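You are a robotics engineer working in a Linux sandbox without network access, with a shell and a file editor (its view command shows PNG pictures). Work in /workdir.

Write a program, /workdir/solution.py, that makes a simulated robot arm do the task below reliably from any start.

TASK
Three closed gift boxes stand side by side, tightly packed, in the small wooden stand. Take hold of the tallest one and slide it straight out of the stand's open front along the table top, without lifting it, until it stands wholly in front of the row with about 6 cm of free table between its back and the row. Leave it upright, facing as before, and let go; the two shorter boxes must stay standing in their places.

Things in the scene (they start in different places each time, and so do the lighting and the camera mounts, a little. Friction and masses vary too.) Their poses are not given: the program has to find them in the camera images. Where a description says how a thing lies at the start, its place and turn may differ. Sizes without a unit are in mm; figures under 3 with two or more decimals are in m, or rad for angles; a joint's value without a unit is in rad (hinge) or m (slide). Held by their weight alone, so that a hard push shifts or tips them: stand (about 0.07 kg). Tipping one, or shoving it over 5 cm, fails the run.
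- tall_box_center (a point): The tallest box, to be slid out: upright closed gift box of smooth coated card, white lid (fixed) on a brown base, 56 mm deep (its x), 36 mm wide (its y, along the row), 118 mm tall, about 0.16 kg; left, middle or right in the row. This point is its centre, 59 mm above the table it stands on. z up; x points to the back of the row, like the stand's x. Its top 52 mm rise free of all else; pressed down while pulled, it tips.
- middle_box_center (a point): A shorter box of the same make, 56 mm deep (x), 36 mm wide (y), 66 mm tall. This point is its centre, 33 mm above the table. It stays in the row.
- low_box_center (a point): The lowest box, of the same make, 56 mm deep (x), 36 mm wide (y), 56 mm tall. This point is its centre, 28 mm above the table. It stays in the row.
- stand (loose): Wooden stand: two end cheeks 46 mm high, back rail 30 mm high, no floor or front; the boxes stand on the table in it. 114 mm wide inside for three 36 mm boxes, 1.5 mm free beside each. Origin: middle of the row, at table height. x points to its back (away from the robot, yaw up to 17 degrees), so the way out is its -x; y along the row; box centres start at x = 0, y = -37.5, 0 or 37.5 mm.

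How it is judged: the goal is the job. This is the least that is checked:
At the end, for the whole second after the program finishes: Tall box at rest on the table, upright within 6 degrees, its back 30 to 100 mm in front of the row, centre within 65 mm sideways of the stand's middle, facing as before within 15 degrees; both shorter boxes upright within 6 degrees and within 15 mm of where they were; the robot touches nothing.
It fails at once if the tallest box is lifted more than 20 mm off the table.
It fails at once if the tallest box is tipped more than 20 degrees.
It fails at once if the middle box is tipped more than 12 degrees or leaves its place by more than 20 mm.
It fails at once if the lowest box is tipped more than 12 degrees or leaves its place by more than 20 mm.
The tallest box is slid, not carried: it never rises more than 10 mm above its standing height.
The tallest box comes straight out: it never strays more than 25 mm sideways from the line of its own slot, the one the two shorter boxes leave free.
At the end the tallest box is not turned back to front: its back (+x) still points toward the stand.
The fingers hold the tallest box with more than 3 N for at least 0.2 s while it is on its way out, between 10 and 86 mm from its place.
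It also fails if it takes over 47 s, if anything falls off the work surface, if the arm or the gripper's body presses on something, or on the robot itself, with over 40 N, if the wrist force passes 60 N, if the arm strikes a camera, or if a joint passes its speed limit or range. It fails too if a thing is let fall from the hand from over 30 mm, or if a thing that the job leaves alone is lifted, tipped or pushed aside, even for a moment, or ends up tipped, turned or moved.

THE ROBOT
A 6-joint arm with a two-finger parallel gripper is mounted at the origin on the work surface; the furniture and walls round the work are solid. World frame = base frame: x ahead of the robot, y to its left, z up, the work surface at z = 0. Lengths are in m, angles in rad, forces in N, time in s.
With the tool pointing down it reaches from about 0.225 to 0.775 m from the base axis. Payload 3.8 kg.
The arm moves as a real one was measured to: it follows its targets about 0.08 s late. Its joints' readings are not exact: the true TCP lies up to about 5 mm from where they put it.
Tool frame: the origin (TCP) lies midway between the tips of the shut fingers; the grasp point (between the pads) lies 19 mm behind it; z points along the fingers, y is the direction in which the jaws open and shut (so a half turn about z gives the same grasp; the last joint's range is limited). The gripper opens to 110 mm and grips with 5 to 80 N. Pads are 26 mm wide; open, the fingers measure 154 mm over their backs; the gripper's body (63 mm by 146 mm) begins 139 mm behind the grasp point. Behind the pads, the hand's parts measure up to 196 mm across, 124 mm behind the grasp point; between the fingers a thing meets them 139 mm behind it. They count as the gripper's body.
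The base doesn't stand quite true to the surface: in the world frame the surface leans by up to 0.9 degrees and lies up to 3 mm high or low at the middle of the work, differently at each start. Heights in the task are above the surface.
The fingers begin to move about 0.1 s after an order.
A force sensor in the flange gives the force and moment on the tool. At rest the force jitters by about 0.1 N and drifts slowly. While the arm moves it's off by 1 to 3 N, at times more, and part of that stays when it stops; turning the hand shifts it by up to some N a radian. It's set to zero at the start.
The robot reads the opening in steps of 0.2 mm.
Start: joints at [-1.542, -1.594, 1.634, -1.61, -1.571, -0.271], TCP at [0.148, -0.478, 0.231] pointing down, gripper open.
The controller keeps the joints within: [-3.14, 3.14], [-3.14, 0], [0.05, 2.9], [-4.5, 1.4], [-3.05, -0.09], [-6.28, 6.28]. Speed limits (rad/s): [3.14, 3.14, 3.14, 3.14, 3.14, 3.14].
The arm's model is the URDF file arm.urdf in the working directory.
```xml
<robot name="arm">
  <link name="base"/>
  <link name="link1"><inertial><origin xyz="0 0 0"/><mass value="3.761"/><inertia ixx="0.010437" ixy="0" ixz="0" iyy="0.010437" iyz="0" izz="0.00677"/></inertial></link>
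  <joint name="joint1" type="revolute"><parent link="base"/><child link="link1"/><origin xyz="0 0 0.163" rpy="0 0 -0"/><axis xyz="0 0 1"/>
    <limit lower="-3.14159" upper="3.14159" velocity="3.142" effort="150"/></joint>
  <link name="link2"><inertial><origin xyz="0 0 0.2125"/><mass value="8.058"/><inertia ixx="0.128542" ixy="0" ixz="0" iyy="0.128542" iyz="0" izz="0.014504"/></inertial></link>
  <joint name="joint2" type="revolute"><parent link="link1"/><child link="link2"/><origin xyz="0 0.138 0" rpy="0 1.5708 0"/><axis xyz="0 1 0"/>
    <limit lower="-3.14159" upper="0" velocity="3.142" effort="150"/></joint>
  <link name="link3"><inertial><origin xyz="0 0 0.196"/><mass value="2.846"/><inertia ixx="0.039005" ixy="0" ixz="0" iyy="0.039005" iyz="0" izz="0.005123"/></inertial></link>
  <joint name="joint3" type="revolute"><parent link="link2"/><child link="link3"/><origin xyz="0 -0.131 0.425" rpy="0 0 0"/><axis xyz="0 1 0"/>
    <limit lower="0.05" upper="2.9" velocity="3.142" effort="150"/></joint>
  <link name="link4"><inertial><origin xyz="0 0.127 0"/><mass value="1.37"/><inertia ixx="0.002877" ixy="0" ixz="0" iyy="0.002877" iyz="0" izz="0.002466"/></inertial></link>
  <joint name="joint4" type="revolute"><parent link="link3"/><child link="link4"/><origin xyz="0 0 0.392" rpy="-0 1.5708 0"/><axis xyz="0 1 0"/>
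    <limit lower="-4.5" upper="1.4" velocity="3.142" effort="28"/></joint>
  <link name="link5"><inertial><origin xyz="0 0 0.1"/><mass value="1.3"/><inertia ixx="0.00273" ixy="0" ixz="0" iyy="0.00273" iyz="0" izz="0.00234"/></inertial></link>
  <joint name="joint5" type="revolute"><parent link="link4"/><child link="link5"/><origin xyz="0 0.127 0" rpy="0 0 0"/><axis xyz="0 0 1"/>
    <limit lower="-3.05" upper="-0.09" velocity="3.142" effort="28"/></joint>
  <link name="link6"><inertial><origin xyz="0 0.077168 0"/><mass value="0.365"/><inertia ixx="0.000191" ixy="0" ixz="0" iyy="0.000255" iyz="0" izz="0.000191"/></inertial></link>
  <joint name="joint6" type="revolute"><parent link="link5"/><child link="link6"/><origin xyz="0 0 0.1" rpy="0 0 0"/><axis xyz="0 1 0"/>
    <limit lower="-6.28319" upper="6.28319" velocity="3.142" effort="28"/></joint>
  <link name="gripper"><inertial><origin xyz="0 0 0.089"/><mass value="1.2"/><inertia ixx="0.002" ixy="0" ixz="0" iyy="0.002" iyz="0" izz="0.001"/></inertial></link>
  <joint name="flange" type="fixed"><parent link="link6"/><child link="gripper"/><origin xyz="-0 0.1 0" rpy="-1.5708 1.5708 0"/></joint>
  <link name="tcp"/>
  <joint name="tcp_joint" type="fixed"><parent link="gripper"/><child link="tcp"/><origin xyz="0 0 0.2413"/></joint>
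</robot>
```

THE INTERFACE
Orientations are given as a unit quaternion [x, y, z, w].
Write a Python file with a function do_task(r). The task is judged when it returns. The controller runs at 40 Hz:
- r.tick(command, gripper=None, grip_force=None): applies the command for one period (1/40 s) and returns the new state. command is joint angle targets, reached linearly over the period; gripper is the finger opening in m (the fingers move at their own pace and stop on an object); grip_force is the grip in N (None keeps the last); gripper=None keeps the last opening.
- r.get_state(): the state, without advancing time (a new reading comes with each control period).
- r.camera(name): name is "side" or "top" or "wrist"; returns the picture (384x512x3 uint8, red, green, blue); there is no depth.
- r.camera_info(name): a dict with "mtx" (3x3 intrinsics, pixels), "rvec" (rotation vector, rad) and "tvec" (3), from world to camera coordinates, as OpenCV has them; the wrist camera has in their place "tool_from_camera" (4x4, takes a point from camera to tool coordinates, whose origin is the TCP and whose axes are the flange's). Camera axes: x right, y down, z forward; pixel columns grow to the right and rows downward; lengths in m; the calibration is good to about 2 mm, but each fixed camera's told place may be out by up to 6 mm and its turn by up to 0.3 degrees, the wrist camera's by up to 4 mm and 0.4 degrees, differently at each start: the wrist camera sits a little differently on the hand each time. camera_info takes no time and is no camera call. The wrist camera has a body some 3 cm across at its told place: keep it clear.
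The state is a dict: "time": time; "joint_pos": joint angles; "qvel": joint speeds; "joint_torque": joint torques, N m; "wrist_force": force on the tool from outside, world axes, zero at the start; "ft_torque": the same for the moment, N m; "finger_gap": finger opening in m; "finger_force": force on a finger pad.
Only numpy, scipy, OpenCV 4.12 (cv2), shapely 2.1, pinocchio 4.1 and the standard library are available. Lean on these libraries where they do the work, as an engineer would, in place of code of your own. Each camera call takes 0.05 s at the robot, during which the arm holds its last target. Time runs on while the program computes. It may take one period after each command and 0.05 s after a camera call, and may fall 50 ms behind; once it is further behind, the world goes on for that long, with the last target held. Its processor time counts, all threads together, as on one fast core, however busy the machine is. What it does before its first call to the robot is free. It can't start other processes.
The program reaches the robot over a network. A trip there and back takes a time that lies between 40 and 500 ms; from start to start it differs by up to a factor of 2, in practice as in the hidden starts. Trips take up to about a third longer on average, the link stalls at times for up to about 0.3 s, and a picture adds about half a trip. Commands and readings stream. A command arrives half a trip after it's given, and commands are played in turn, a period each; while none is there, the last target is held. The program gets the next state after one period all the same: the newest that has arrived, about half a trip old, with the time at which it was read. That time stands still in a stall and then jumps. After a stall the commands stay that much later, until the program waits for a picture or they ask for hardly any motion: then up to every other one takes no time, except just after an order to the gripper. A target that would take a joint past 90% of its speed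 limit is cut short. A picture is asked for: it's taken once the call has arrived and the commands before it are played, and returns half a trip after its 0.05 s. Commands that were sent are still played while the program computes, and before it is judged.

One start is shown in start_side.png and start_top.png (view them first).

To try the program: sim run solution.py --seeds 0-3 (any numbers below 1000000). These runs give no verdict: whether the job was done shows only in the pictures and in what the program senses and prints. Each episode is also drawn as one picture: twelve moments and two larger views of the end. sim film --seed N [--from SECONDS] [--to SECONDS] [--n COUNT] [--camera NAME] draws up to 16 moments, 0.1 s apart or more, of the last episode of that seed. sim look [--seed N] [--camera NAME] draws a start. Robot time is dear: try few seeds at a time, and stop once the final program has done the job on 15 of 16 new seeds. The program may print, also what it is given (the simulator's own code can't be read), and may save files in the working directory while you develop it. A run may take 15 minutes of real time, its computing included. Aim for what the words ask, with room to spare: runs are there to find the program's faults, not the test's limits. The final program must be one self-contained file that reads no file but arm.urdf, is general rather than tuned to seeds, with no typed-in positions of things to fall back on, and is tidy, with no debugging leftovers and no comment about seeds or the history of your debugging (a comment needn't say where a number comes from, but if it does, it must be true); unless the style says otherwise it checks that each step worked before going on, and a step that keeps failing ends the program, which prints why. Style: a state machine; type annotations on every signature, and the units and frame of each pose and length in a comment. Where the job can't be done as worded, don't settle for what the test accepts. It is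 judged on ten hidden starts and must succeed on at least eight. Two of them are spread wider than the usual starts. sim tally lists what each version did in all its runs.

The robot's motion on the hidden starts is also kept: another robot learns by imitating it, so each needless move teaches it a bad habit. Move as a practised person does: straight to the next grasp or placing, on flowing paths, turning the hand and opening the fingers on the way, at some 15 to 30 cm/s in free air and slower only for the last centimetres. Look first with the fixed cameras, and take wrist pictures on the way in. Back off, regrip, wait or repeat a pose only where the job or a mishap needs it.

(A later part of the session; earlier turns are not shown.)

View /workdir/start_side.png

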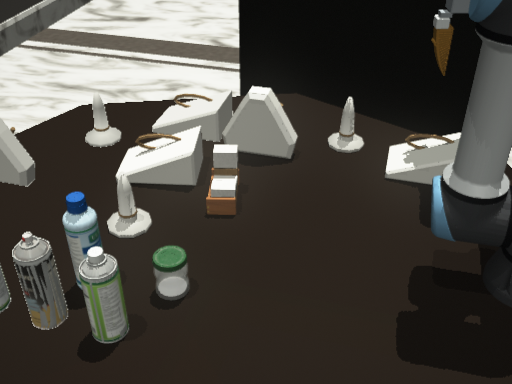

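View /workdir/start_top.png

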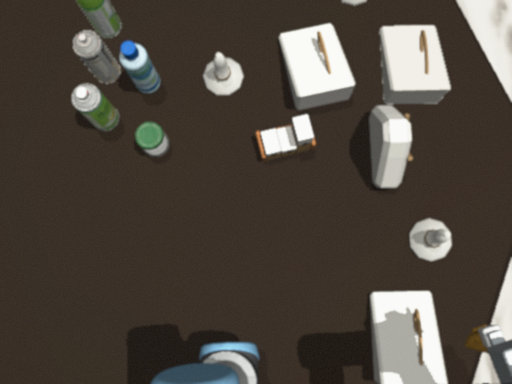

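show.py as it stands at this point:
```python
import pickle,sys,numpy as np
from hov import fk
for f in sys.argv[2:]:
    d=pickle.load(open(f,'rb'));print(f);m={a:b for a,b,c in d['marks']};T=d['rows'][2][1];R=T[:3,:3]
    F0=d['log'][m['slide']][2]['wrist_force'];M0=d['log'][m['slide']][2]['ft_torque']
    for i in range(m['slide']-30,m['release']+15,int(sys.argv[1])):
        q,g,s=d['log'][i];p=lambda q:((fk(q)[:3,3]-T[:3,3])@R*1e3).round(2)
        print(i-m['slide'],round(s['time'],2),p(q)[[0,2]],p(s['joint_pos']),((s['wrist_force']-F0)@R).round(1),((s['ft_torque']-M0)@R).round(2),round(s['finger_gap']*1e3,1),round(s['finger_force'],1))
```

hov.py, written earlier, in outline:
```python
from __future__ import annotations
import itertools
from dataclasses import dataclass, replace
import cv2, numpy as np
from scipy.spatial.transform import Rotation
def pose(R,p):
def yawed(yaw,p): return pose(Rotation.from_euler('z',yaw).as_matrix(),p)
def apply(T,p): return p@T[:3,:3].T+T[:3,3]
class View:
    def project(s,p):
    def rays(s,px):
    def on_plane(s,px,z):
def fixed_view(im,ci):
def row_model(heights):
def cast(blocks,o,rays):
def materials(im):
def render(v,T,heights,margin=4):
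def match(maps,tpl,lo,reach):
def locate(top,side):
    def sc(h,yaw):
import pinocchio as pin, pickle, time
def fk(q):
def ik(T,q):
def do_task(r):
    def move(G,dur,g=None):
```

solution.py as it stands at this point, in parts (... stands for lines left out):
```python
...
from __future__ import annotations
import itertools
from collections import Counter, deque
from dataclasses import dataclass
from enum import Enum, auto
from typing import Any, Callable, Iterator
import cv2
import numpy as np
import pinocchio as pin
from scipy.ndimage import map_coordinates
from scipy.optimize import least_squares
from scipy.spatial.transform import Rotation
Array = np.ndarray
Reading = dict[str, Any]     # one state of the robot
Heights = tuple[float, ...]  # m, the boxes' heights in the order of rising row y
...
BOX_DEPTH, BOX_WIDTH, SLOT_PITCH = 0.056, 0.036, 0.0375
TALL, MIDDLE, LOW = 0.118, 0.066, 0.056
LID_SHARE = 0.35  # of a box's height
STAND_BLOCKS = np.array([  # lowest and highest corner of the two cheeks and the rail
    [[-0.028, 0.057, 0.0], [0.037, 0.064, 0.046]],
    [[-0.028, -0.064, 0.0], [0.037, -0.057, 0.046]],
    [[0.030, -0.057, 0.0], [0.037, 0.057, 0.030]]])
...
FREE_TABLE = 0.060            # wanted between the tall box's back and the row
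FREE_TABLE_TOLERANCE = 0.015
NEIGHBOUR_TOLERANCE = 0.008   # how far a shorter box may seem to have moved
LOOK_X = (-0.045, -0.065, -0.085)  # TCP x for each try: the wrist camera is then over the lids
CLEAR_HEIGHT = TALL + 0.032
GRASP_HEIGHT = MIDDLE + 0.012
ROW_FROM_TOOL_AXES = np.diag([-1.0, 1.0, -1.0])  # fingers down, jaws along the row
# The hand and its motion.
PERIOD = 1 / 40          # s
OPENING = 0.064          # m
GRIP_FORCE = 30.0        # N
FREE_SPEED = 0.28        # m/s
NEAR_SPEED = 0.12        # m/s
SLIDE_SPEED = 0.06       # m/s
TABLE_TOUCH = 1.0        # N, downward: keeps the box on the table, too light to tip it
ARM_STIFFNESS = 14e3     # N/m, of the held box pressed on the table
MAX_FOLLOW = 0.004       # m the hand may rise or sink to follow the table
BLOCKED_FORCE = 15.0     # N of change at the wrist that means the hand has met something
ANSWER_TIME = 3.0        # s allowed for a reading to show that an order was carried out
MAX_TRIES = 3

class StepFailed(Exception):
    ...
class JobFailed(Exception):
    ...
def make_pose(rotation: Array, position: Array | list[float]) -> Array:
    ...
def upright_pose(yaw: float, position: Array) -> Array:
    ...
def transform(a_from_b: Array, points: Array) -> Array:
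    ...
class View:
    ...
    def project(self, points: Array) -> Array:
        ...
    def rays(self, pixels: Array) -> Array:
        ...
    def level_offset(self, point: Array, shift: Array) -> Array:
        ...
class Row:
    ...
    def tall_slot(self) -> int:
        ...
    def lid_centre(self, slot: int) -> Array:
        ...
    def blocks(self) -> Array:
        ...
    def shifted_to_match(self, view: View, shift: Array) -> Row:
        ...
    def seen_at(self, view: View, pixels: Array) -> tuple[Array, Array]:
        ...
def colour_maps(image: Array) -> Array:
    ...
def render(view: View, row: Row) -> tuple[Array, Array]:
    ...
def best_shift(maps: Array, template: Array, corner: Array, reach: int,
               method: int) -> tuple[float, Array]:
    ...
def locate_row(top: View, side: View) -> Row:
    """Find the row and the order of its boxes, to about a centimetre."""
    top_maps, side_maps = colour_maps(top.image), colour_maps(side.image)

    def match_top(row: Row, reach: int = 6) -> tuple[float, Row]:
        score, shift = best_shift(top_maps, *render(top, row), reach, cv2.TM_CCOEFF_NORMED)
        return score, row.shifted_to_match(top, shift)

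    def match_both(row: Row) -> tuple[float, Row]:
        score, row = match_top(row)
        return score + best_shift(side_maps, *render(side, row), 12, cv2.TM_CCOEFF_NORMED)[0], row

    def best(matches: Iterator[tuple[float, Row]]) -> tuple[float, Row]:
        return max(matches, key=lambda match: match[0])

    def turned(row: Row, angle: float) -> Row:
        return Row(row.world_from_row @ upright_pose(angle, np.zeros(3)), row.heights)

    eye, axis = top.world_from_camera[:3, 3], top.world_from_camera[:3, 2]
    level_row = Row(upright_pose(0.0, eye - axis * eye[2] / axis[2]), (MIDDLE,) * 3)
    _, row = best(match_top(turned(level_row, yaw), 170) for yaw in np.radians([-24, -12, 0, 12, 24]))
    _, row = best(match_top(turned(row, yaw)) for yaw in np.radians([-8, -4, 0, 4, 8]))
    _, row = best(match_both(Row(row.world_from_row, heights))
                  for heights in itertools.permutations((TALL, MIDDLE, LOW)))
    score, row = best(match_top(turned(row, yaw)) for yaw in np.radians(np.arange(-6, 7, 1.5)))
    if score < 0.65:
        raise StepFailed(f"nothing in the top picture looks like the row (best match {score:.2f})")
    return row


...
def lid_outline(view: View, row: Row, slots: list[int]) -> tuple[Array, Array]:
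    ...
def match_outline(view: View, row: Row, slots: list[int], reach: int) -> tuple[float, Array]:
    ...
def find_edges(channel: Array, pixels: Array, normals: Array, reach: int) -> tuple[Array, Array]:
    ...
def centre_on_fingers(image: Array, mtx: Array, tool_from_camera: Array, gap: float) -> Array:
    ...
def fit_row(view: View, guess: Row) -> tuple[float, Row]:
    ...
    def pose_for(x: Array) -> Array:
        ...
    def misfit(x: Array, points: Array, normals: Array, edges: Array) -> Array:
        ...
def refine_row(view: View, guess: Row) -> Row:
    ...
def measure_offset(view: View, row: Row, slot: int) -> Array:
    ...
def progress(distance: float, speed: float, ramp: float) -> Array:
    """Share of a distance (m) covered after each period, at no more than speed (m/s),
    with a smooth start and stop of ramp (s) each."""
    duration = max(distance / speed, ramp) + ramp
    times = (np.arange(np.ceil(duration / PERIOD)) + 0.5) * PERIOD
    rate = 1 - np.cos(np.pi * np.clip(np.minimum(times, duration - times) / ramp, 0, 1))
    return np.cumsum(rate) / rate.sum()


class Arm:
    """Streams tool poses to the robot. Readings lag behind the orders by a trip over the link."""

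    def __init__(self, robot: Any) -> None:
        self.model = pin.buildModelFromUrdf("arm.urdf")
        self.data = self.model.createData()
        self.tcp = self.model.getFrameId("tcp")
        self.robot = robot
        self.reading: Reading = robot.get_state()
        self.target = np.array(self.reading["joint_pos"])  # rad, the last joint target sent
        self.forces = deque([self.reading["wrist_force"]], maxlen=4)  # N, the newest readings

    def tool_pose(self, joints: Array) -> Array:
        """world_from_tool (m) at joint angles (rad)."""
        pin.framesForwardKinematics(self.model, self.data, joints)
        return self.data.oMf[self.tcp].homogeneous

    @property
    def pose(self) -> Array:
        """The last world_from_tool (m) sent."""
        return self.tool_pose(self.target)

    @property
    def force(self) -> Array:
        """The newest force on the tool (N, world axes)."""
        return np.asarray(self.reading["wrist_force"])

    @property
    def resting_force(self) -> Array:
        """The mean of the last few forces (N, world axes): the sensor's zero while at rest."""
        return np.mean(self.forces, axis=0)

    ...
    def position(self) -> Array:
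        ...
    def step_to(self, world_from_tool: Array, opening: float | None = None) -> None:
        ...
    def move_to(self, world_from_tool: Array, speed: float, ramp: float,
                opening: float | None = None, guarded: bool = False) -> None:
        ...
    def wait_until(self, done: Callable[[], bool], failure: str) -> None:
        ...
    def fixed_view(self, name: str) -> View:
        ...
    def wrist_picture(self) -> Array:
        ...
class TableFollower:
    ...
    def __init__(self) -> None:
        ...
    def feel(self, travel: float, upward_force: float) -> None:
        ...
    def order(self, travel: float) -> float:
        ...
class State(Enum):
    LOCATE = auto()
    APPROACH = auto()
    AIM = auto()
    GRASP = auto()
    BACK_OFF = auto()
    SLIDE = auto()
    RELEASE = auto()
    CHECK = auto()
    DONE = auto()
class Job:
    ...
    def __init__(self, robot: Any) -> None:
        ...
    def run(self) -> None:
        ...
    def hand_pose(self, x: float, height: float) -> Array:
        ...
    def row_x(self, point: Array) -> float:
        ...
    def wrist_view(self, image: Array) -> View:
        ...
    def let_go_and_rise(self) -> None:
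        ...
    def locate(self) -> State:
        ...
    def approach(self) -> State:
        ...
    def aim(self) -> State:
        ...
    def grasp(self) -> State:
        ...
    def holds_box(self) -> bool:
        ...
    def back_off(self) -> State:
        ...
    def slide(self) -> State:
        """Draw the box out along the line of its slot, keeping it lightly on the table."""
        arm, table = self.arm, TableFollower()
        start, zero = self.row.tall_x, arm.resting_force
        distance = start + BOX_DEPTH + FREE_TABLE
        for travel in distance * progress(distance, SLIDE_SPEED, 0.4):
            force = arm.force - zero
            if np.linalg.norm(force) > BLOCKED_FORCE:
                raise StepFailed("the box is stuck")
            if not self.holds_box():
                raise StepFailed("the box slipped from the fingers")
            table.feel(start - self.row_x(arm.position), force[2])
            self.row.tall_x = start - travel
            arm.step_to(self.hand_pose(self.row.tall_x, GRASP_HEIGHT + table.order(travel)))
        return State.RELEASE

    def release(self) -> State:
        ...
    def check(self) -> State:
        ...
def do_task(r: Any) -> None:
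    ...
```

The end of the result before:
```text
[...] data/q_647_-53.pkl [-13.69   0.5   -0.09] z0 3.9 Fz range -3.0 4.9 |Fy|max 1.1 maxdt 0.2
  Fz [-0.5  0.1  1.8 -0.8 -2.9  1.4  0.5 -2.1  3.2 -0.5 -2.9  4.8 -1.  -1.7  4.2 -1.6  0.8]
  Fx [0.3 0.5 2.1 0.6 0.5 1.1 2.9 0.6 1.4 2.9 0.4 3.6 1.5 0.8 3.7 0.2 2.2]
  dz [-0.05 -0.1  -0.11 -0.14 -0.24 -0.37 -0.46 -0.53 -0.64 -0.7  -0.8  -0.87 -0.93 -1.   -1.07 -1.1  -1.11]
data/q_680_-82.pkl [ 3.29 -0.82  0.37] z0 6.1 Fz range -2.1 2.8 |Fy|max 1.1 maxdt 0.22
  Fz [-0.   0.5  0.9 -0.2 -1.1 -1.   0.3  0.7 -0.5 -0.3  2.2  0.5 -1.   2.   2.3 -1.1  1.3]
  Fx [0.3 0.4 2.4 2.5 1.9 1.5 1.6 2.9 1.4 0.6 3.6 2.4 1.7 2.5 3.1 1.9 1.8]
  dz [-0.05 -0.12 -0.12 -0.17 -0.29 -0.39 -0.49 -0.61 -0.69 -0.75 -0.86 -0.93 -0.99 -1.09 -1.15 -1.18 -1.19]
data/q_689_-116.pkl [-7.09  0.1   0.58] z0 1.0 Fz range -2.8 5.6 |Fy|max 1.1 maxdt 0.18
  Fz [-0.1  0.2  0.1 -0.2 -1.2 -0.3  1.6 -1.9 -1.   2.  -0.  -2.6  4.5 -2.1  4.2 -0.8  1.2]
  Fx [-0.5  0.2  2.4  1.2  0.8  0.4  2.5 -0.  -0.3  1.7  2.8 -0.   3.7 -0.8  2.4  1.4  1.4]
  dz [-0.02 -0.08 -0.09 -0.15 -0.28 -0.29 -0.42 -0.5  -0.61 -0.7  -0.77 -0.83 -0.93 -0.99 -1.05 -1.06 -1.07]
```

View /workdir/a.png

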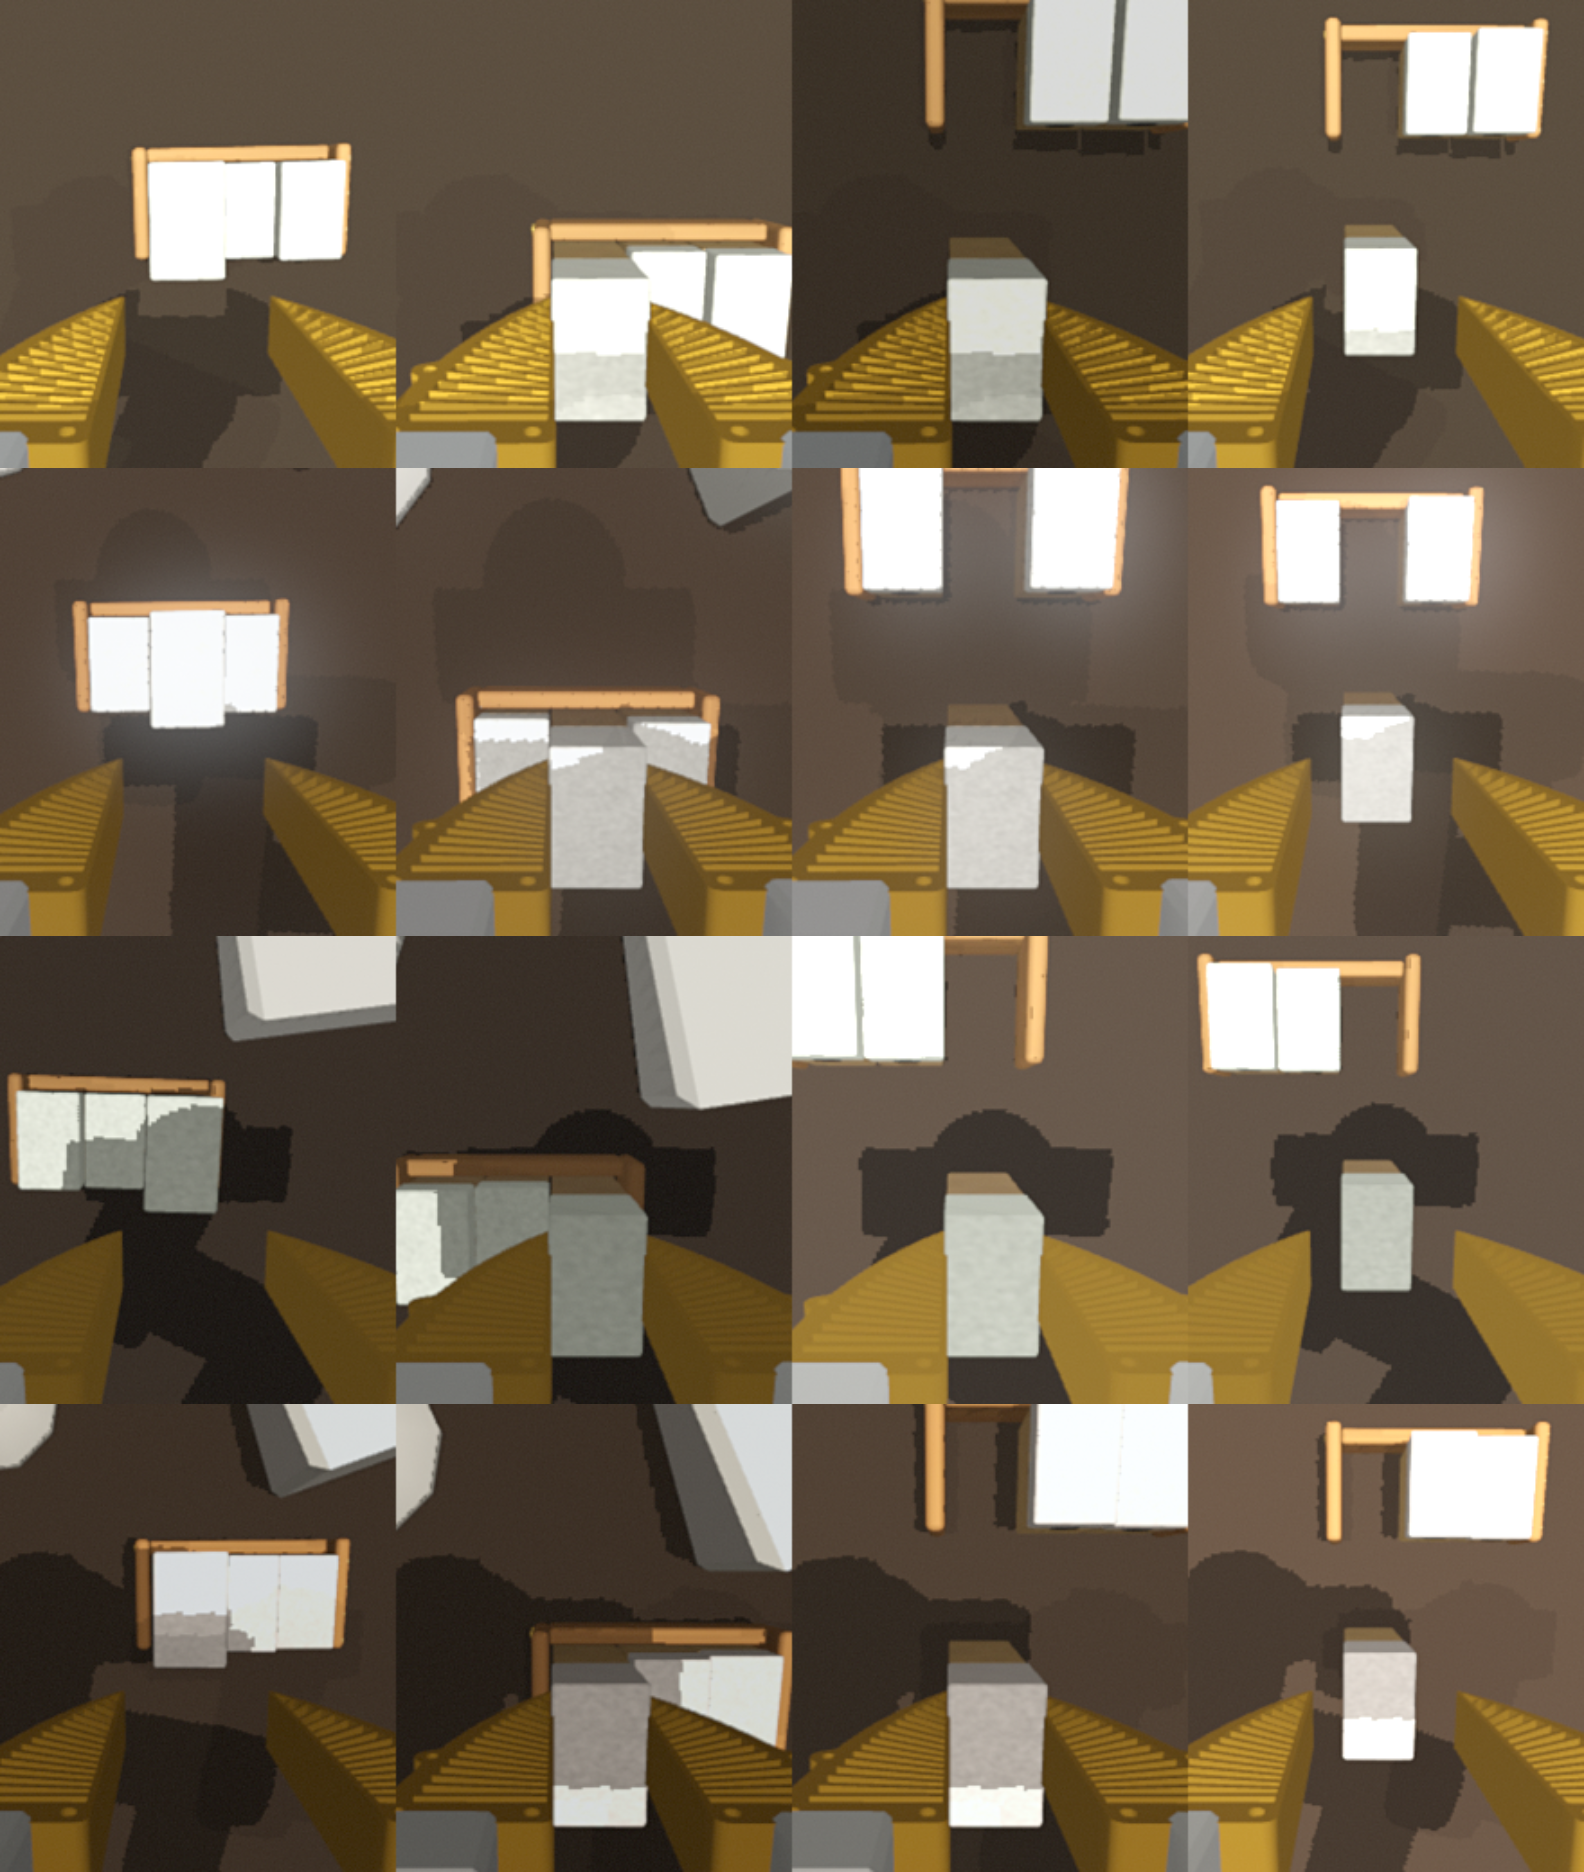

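```bash
cd /workdir; python show.py 1 data/q_689* | sed -n 75,115p | cut -c1-140
```

View /workdir/pics/film_15_5.png

```text
43 6.21 [-54.    77.47] [-45.36  37.49  77.68] [2.8 0.4 0.8] [ 0.06 -0.72  0.01] 34.5 30.0
44 6.23 [-55.5   77.45] [-46.88  37.48  77.7 ] [ 0.4  0.4 -2.2] [ 0.05 -0.05  0.05] 34.5 30.0
45 6.26 [-57.    77.42] [-48.42  37.48  77.61] [3.7 0.9 2.3] [ 0.15 -0.99  0.02] 34.5 30.0
46 6.28 [-58.5   77.41] [-49.84  37.47  77.69] [ 0.2  0.6 -1.9] [0.07 0.04 0.02] 34.5 30.0
47 6.31 [-60.    77.39] [-51.45  37.5   77.57] [2.8 0.7 3.2] [ 0.12 -0.92  0.01] 34.5 30.0
48 6.33 [-61.5   77.39] [-52.71  37.48  77.73] [ 0.1  0.5 -0.8] [0.04 0.06 0.02] 34.5 30.0
49 6.36 [-63.    77.38] [-54.4   37.48  77.6 ] [ 0.7  0.7 -0.6] [ 0.07 -0.06  0.03] 34.5 30.0
50 6.38 [-64.5   77.36] [-55.8   37.48  77.61] [3.4 0.7 1.2] [ 0.04 -0.8   0.04] 34.5 30.0
51 6.41 [-66.    77.35] [-57.33  37.48  77.62] [ 0.7  0.7 -2. ] [ 0.08 -0.01  0.03] 34.5 30.0
52 6.43 [-67.5   77.32] [-58.85  37.49  77.54] [3.8 1.5 4.5] [ 0.22 -1.19  0.02] 34.5 30.0
53 6.46 [-69.    77.32] [-60.21  37.47  77.68] [ 0.7  1.2 -1.8] [0.11 0.12 0.05] 34.5 30.0
54 6.48 [-70.5  77.3] [-61.92  37.49  77.51] [2.1 0.5 2.1] [ 0.11 -0.47  0.04] 34.5 30.0
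55 6.51 [-72.   77.3] [-63.18  37.47  77.64] [3.9 0.4 0.1] [ 0.03 -0.63  0.07] 34.5 30.0
56 6.53 [-73.5   77.28] [-64.82  37.48  77.57] [ 1.   0.7 -2.7] [ 0.06 -0.04  0.03] 34.5 30.0
57 6.56 [-75.    77.25] [-66.33  37.49  77.49] [ 4.1 -0.1  4.9] [ 0.17 -1.21  0.01] 34.5 30.0
58 6.58 [-76.5   77.25] [-67.68  37.47  77.64] [ 0.2  0.1 -1.4] [0.04 0.16 0.01] 34.5 30.0
59 6.61 [-78.    77.24] [-69.4   37.49  77.46] [1.2 0.6 1.4] [ 0.11 -0.43  0.01] 34.5 30.0
60 6.63 [-79.5   77.23] [-70.66  37.47  77.59] [3.3 0.2 0.1] [-0.01 -0.62  0.03] 34.5 30.0
61 6.66 [-81.    77.21] [-72.3   37.47  77.52] [ 2.1  0.2 -1.5] [ 0.   -0.08  0.03] 34.5 30.0
62 6.68 [-82.5   77.19] [-73.83  37.49  77.43] [4.6 0.9 5.3] [ 0.17 -1.28  0.02] 34.5 30.0
63 6.71 [-84.    77.19] [-75.16  37.47  77.59] [ 0.6  0.4 -1.2] [0.06 0.12 0.05] 34.5 30.0
64 6.73 [-85.5   77.18] [-76.89  37.48  77.39] [ 1.1 -0.1  3.5] [ 0.07 -0.52  0.  ] 34.5 30.0
65 6.76 [-87.    77.18] [-78.14  37.48  77.55] [ 3.1 -0.5  0.5] [-0.02 -0.64  0.04] 34.5 30.0
66 6.78 [-88.5   77.17] [-79.79  37.47  77.46] [ 0.4  0.2 -2.4] [ 0.04 -0.03  0.03] 34.5 30.0
67 6.81 [-90.    77.14] [-81.29  37.48  77.4 ] [4.1 0.8 5.7] [ 0.18 -1.28 -0.  ] 34.5 30.0
68 6.83 [-91.5   77.15] [-82.66  37.47  77.53] [ 0.3  0.2 -2.3] [0.08 0.17 0.03] 34.5 30.0
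69 6.86 [-93.    77.13] [-84.39  37.49  77.34] [1.5 1.2 2.6] [ 0.12 -0.58  0.01] 34.5 30.0
70 6.88 [-94.5   77.12] [-85.63  37.47  77.5 ] [ 2.5  0.7 -0.2] [ 0.   -0.5   0.02] 34.5 30.0
71 6.91 [-96.   77.1] [-87.29  37.48  77.41] [ 0.8  0.8 -2.7] [ 0.06 -0.03  0.02] 34.5 30.0
72 6.93 [-97.5   77.07] [-88.79  37.48  77.35] [4.2 1.1 4.6] [ 0.23 -1.25  0.01] 34.5 30.0
73 6.96 [-99.    77.07] [-90.15  37.46  77.48] [ 0.4  1.2 -1.9] [0.11 0.15 0.05] 34.5 30.0
74 6.98 [-100.5    77.05] [-91.89  37.49  77.28] [1.5 0.6 2.9] [ 0.13 -0.63  0.01] 34.5 30.0
75 7.01 [-102.     77.05] [-93.11  37.47  77.46] [ 2.2  0.5 -0. ] [ 0.01 -0.47 -0.  ] 34.5 30.0
76 7.03 [-103.5    77.03] [-94.79  37.47  77.35] [ 0.9  0.1 -2.7] [ 0.03 -0.    0.02] 34.5 30.0
77 7.06 [-105.     77.01] [-96.26  37.48  77.31] [3.9 0.9 5.7] [ 0.21 -1.26  0.  ] 34.5 30.0
78 7.08 [-106.48   77.01] [-97.63  37.46  77.44] [-0.3  0.1 -2. ] [0.03 0.17 0.02] 34.5 30.0
79 7.11 [-107.91   76.99] [-99.37  37.49  77.23] [2.5 0.6 4. ] [ 0.14 -0.89  0.03] 34.5 30.0
80 7.13 [-109.27   76.99] [-100.58   37.46   77.42] [ 2.1 -0.1  0.2] [ 0.   -0.45  0.03] 34.5 30.0
81 7.16 [-110.54   76.98] [-102.29   37.48   77.29] [-0.1 -0.1 -2. ] [ 0.02 -0.01  0.01] 34.5 30.0
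82 7.18 [-111.68   76.96] [-103.71   37.47   77.27] [3.2 0.7 5.5] [ 0.2  -1.26 -0.01] 34.5 30.0
83 7.21 [-112.7    76.97] [-105.11   37.46   77.38] [-0.7  0.5 -1.5] [0.04 0.18 0.01] 34.5 30.0
```

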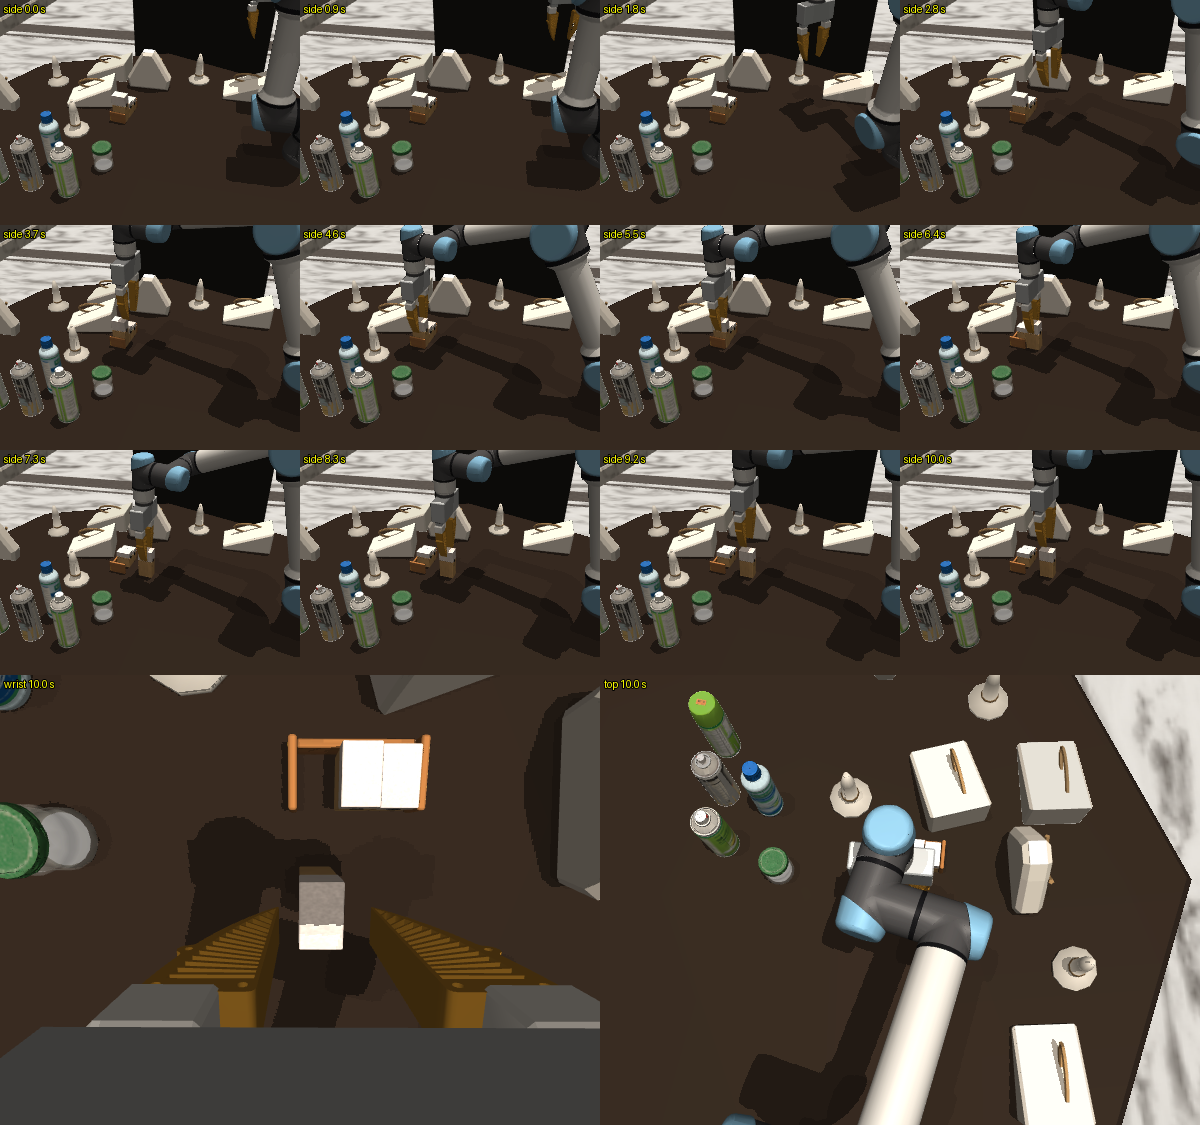

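```bash
cd /workdir; python - <<'E'
s=open('solution.py').read()
def rep(a,b):
    global s
    assert s.count(a)==1,a
    s=s.replace(a,b)
rep("TABLE_TOUCH = 1.0 ","TABLE_TOUCH = 0.5 ")
rep('''def resting_force(self) -> Array:
        """The mean of the last few forces (N, world axes): the sensor's zero while at rest."""''','''def mean_force(self) -> Array:
        """The mean of the last few forces on the tool (N, world axes)."""''')
rep("arm.resting_force","arm.mean_force")
rep('''            force = arm.force - zero
            if np.linalg.norm(force) > BLOCKED''','''            if np.linalg.norm(arm.mean_force - zero) > BLOCKED''')
rep("arm.position), force[2])","arm.position), arm.force[2] - zero[2])")
rep("    _, row = best(match_top(turned(level_row, yaw), 170) for yaw in np.radians([-24, -12, 0, 12, 24]))",
"    whole_picture = max(top.image.shape) // 2\n    _, row = best(match_top(turned(level_row, yaw), whole_picture) for yaw in np.radians([-24, -12, 0, 12, 24]))")
open('solution.py','w').write(s)
E
mkdir -p lk; for s in $(seq 100 195); do p=$(sim look --seed $s --camera top | awk '{print $2}'); mv $p lk/t$s.png; p=$(sim look --seed $s --camera side | awk '{print $2}'); mv $p lk/s$s.png; done
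cat > t2.py <<'E'
from solution import *
import solution as S,pickle,glob,time
cv2.setNumThreads(1)
def fv(im,ci): return View(np.ascontiguousarray(im),ci['mtx'],np.linalg.inv(make_pose(pin.exp3(ci['rvec']),ci['tvec'])))
d=pickle.load(open(sorted(glob.glob('data/g*'))[3],'rb'));C=[];sc=[]
for s in range(100,196):
    top=fv(cv2.imread(f'lk/t{s}.png')[...,::-1],d['top'][1]);side=fv(cv2.imread(f'lk/s{s}.png')[...,::-1],d['side'][1])
    t=time.time();row=locate_row(top,side);t=time.time()-t
    m=colour_maps(top.image);score=best_shift(m,*render(top,row),3,cv2.TM_CCOEFF_NORMED)[0]
    c=top.project(transform(row.world_from_row,np.array([0,0,.06]))).astype(int)
    m[max(c[1]-30,0):c[1]+30,c[0]-40:c[0]+40]=m[300,60]
    m+=np.random.rand(*m.shape).astype('f4')*.01
    sc.append((score,best_shift(m,*render(top,row),256,cv2.TM_CCOEFF_NORMED)[0],t))
    I=top.image[...,::-1].copy();I=cv2.resize(I,None,fx=2,fy=2)
    P=row.lid_centre(row.tall_slot)+np.array([[1,1,0],[-1,1,0],[-1,-1,0],[1,-1,0]])*[.028,.018,0]
    cv2.polylines(I,[np.rint(top.project(transform(row.world_from_row,P))*2+.5).astype('i4')],True,(0,0,255))
    C.append(cv2.putText(I[c[1]*2-55:c[1]*2+55,c[0]*2-80:c[0]*2+80].copy(),f'{s} {score:.2f}',(0,10),0,.35,(0,255,0)))
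sc=np.array(sc);print(sc.min(0),sc.max(0))
cv2.imwrite('a.png',np.vstack([np.hstack(C[i:i+8]) for i in range(0,96,8)]))
E
python t2.py
cat > t3.py <<'E'
from solution import *
import pickle,glob,sys
from hov import fk
rng=np.random.default_rng(0)
for f in sorted(sum([glob.glob(g) for g in sys.argv[1:]],[])):
    d=pickle.load(open(f,'rb'));W=[p for p in d['pics'] if p[0]=='wrist'];R={r[0]:r for r in d['rows']}
    def view(p,tc): return View(p[1],p[2]['mtx'],fk(d['log'][p[4]-1][0])@tc)
    p=W[0];tc=centre_on_fingers(p[1],p[2]['mtx'],p[2]['tool_from_camera'],p[3]['finger_gap']);v=view(p,tc)
    g=Row(*R['locate'][1:]);ref=Row(*R['aim'][1:]);top=lambda r:transform(r.world_from_row,r.lid_centre(r.tall_slot))
    yaw=lambda r:np.degrees(np.arctan2(r.world_from_row[1,0],r.world_from_row[0,0]))
    sh=sorted([round(fit_row(v,Row(g.world_from_row,h))[0],2) for h in itertools.permutations(g.heights)])[::-1]
    E=[];bad=0
    for k in range(20):
        T=g.world_from_row@upright_pose(np.radians(rng.uniform(-4,4)),np.r_[rng.uniform(-.01,.01,2),0])
        try: r=refine_row(v,Row(T,tuple(rng.permutation(g.heights).tolist())));E.append(np.r_[(top(r)-top(ref))*1e3,yaw(r)-yaw(ref)])
        except StepFailed: bad+=1
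    v2=view(W[-1],tc);e=Row(*R['release'][1:])
    print(f[5:],'coarse err',((top(g)-top(ref))*1e3).round(),round(yaw(g)-yaw(ref),1),g.heights==ref.heights,'cam',round((tc-p[2]['tool_from_camera'])[1,3]*1e3,1),sh[:3],'pert',np.abs(E).max(0).round(1),bad,'end',[(round(match_outline(v2,e,[s],20)[0],2),int(np.linalg.norm(measure_offset(v2,e,s))*1e3+.5)) for s in range(3)])
E
python t3.py 'data/p_*' 'data/q_*'
```

View /workdir/a.png

```text
[0.73405379 0.4745746  0.16038775] [0.93711948 0.69906634 0.18985033]
p_533_-54.pkl coarse err [ 6. -4. -8.] -1.0 True cam 1.9 [1.0, 0.78, 0.63] pert [0. 0. 0. 0.] 0 end [(0.91, 0), (0.92, 0), (0.93, 1)]
p_599_2.pkl coarse err [10. -1. -3.] -0.9 True cam 1.8 [0.99, 0.73, 0.61] pert [0. 0. 0. 0.] 0 end [(0.94, 1), (0.92, 1), (0.93, 1)]
p_668_42.pkl coarse err [-3.  5. -4.] -0.0 True cam -1.6 [1.0, 0.78, 0.7] pert [0. 0. 0. 0.] 0 end [(0.91, 1), (0.92, 1), (0.91, 1)]
q_527_-159.pkl coarse err [ 3. -4. -9.] -1.2 True cam 2.3 [0.96, 0.77, 0.59] pert [0.  0.  0.1 0. ] 0 end [(0.93, 1), (0.92, 1), (0.94, 0)]
q_647_-53.pkl coarse err [-6. -0. -4.] -0.8 True cam 0.9 [1.0, 0.73, 0.65] pert [0. 0. 0. 0.] 0 end [(0.91, 1), (0.93, 0), (0.91, 1)]
q_680_-82.pkl coarse err [ 3. -4. -6.] 1.7 True cam 1.1 [1.0, 0.78, 0.73] pert [0. 0. 0. 0.] 0 end [(0.92, 0), (0.93, 0), (0.93, 1)]
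q_689_-116.pkl coarse err [-4. -1. -1.] -0.4 True cam 2.0 [1.0, 0.76, 0.52] pert [0. 0. 0. 0.] 0 end [(0.92, 0), (0.93, 0), (0.94, 0)]
```

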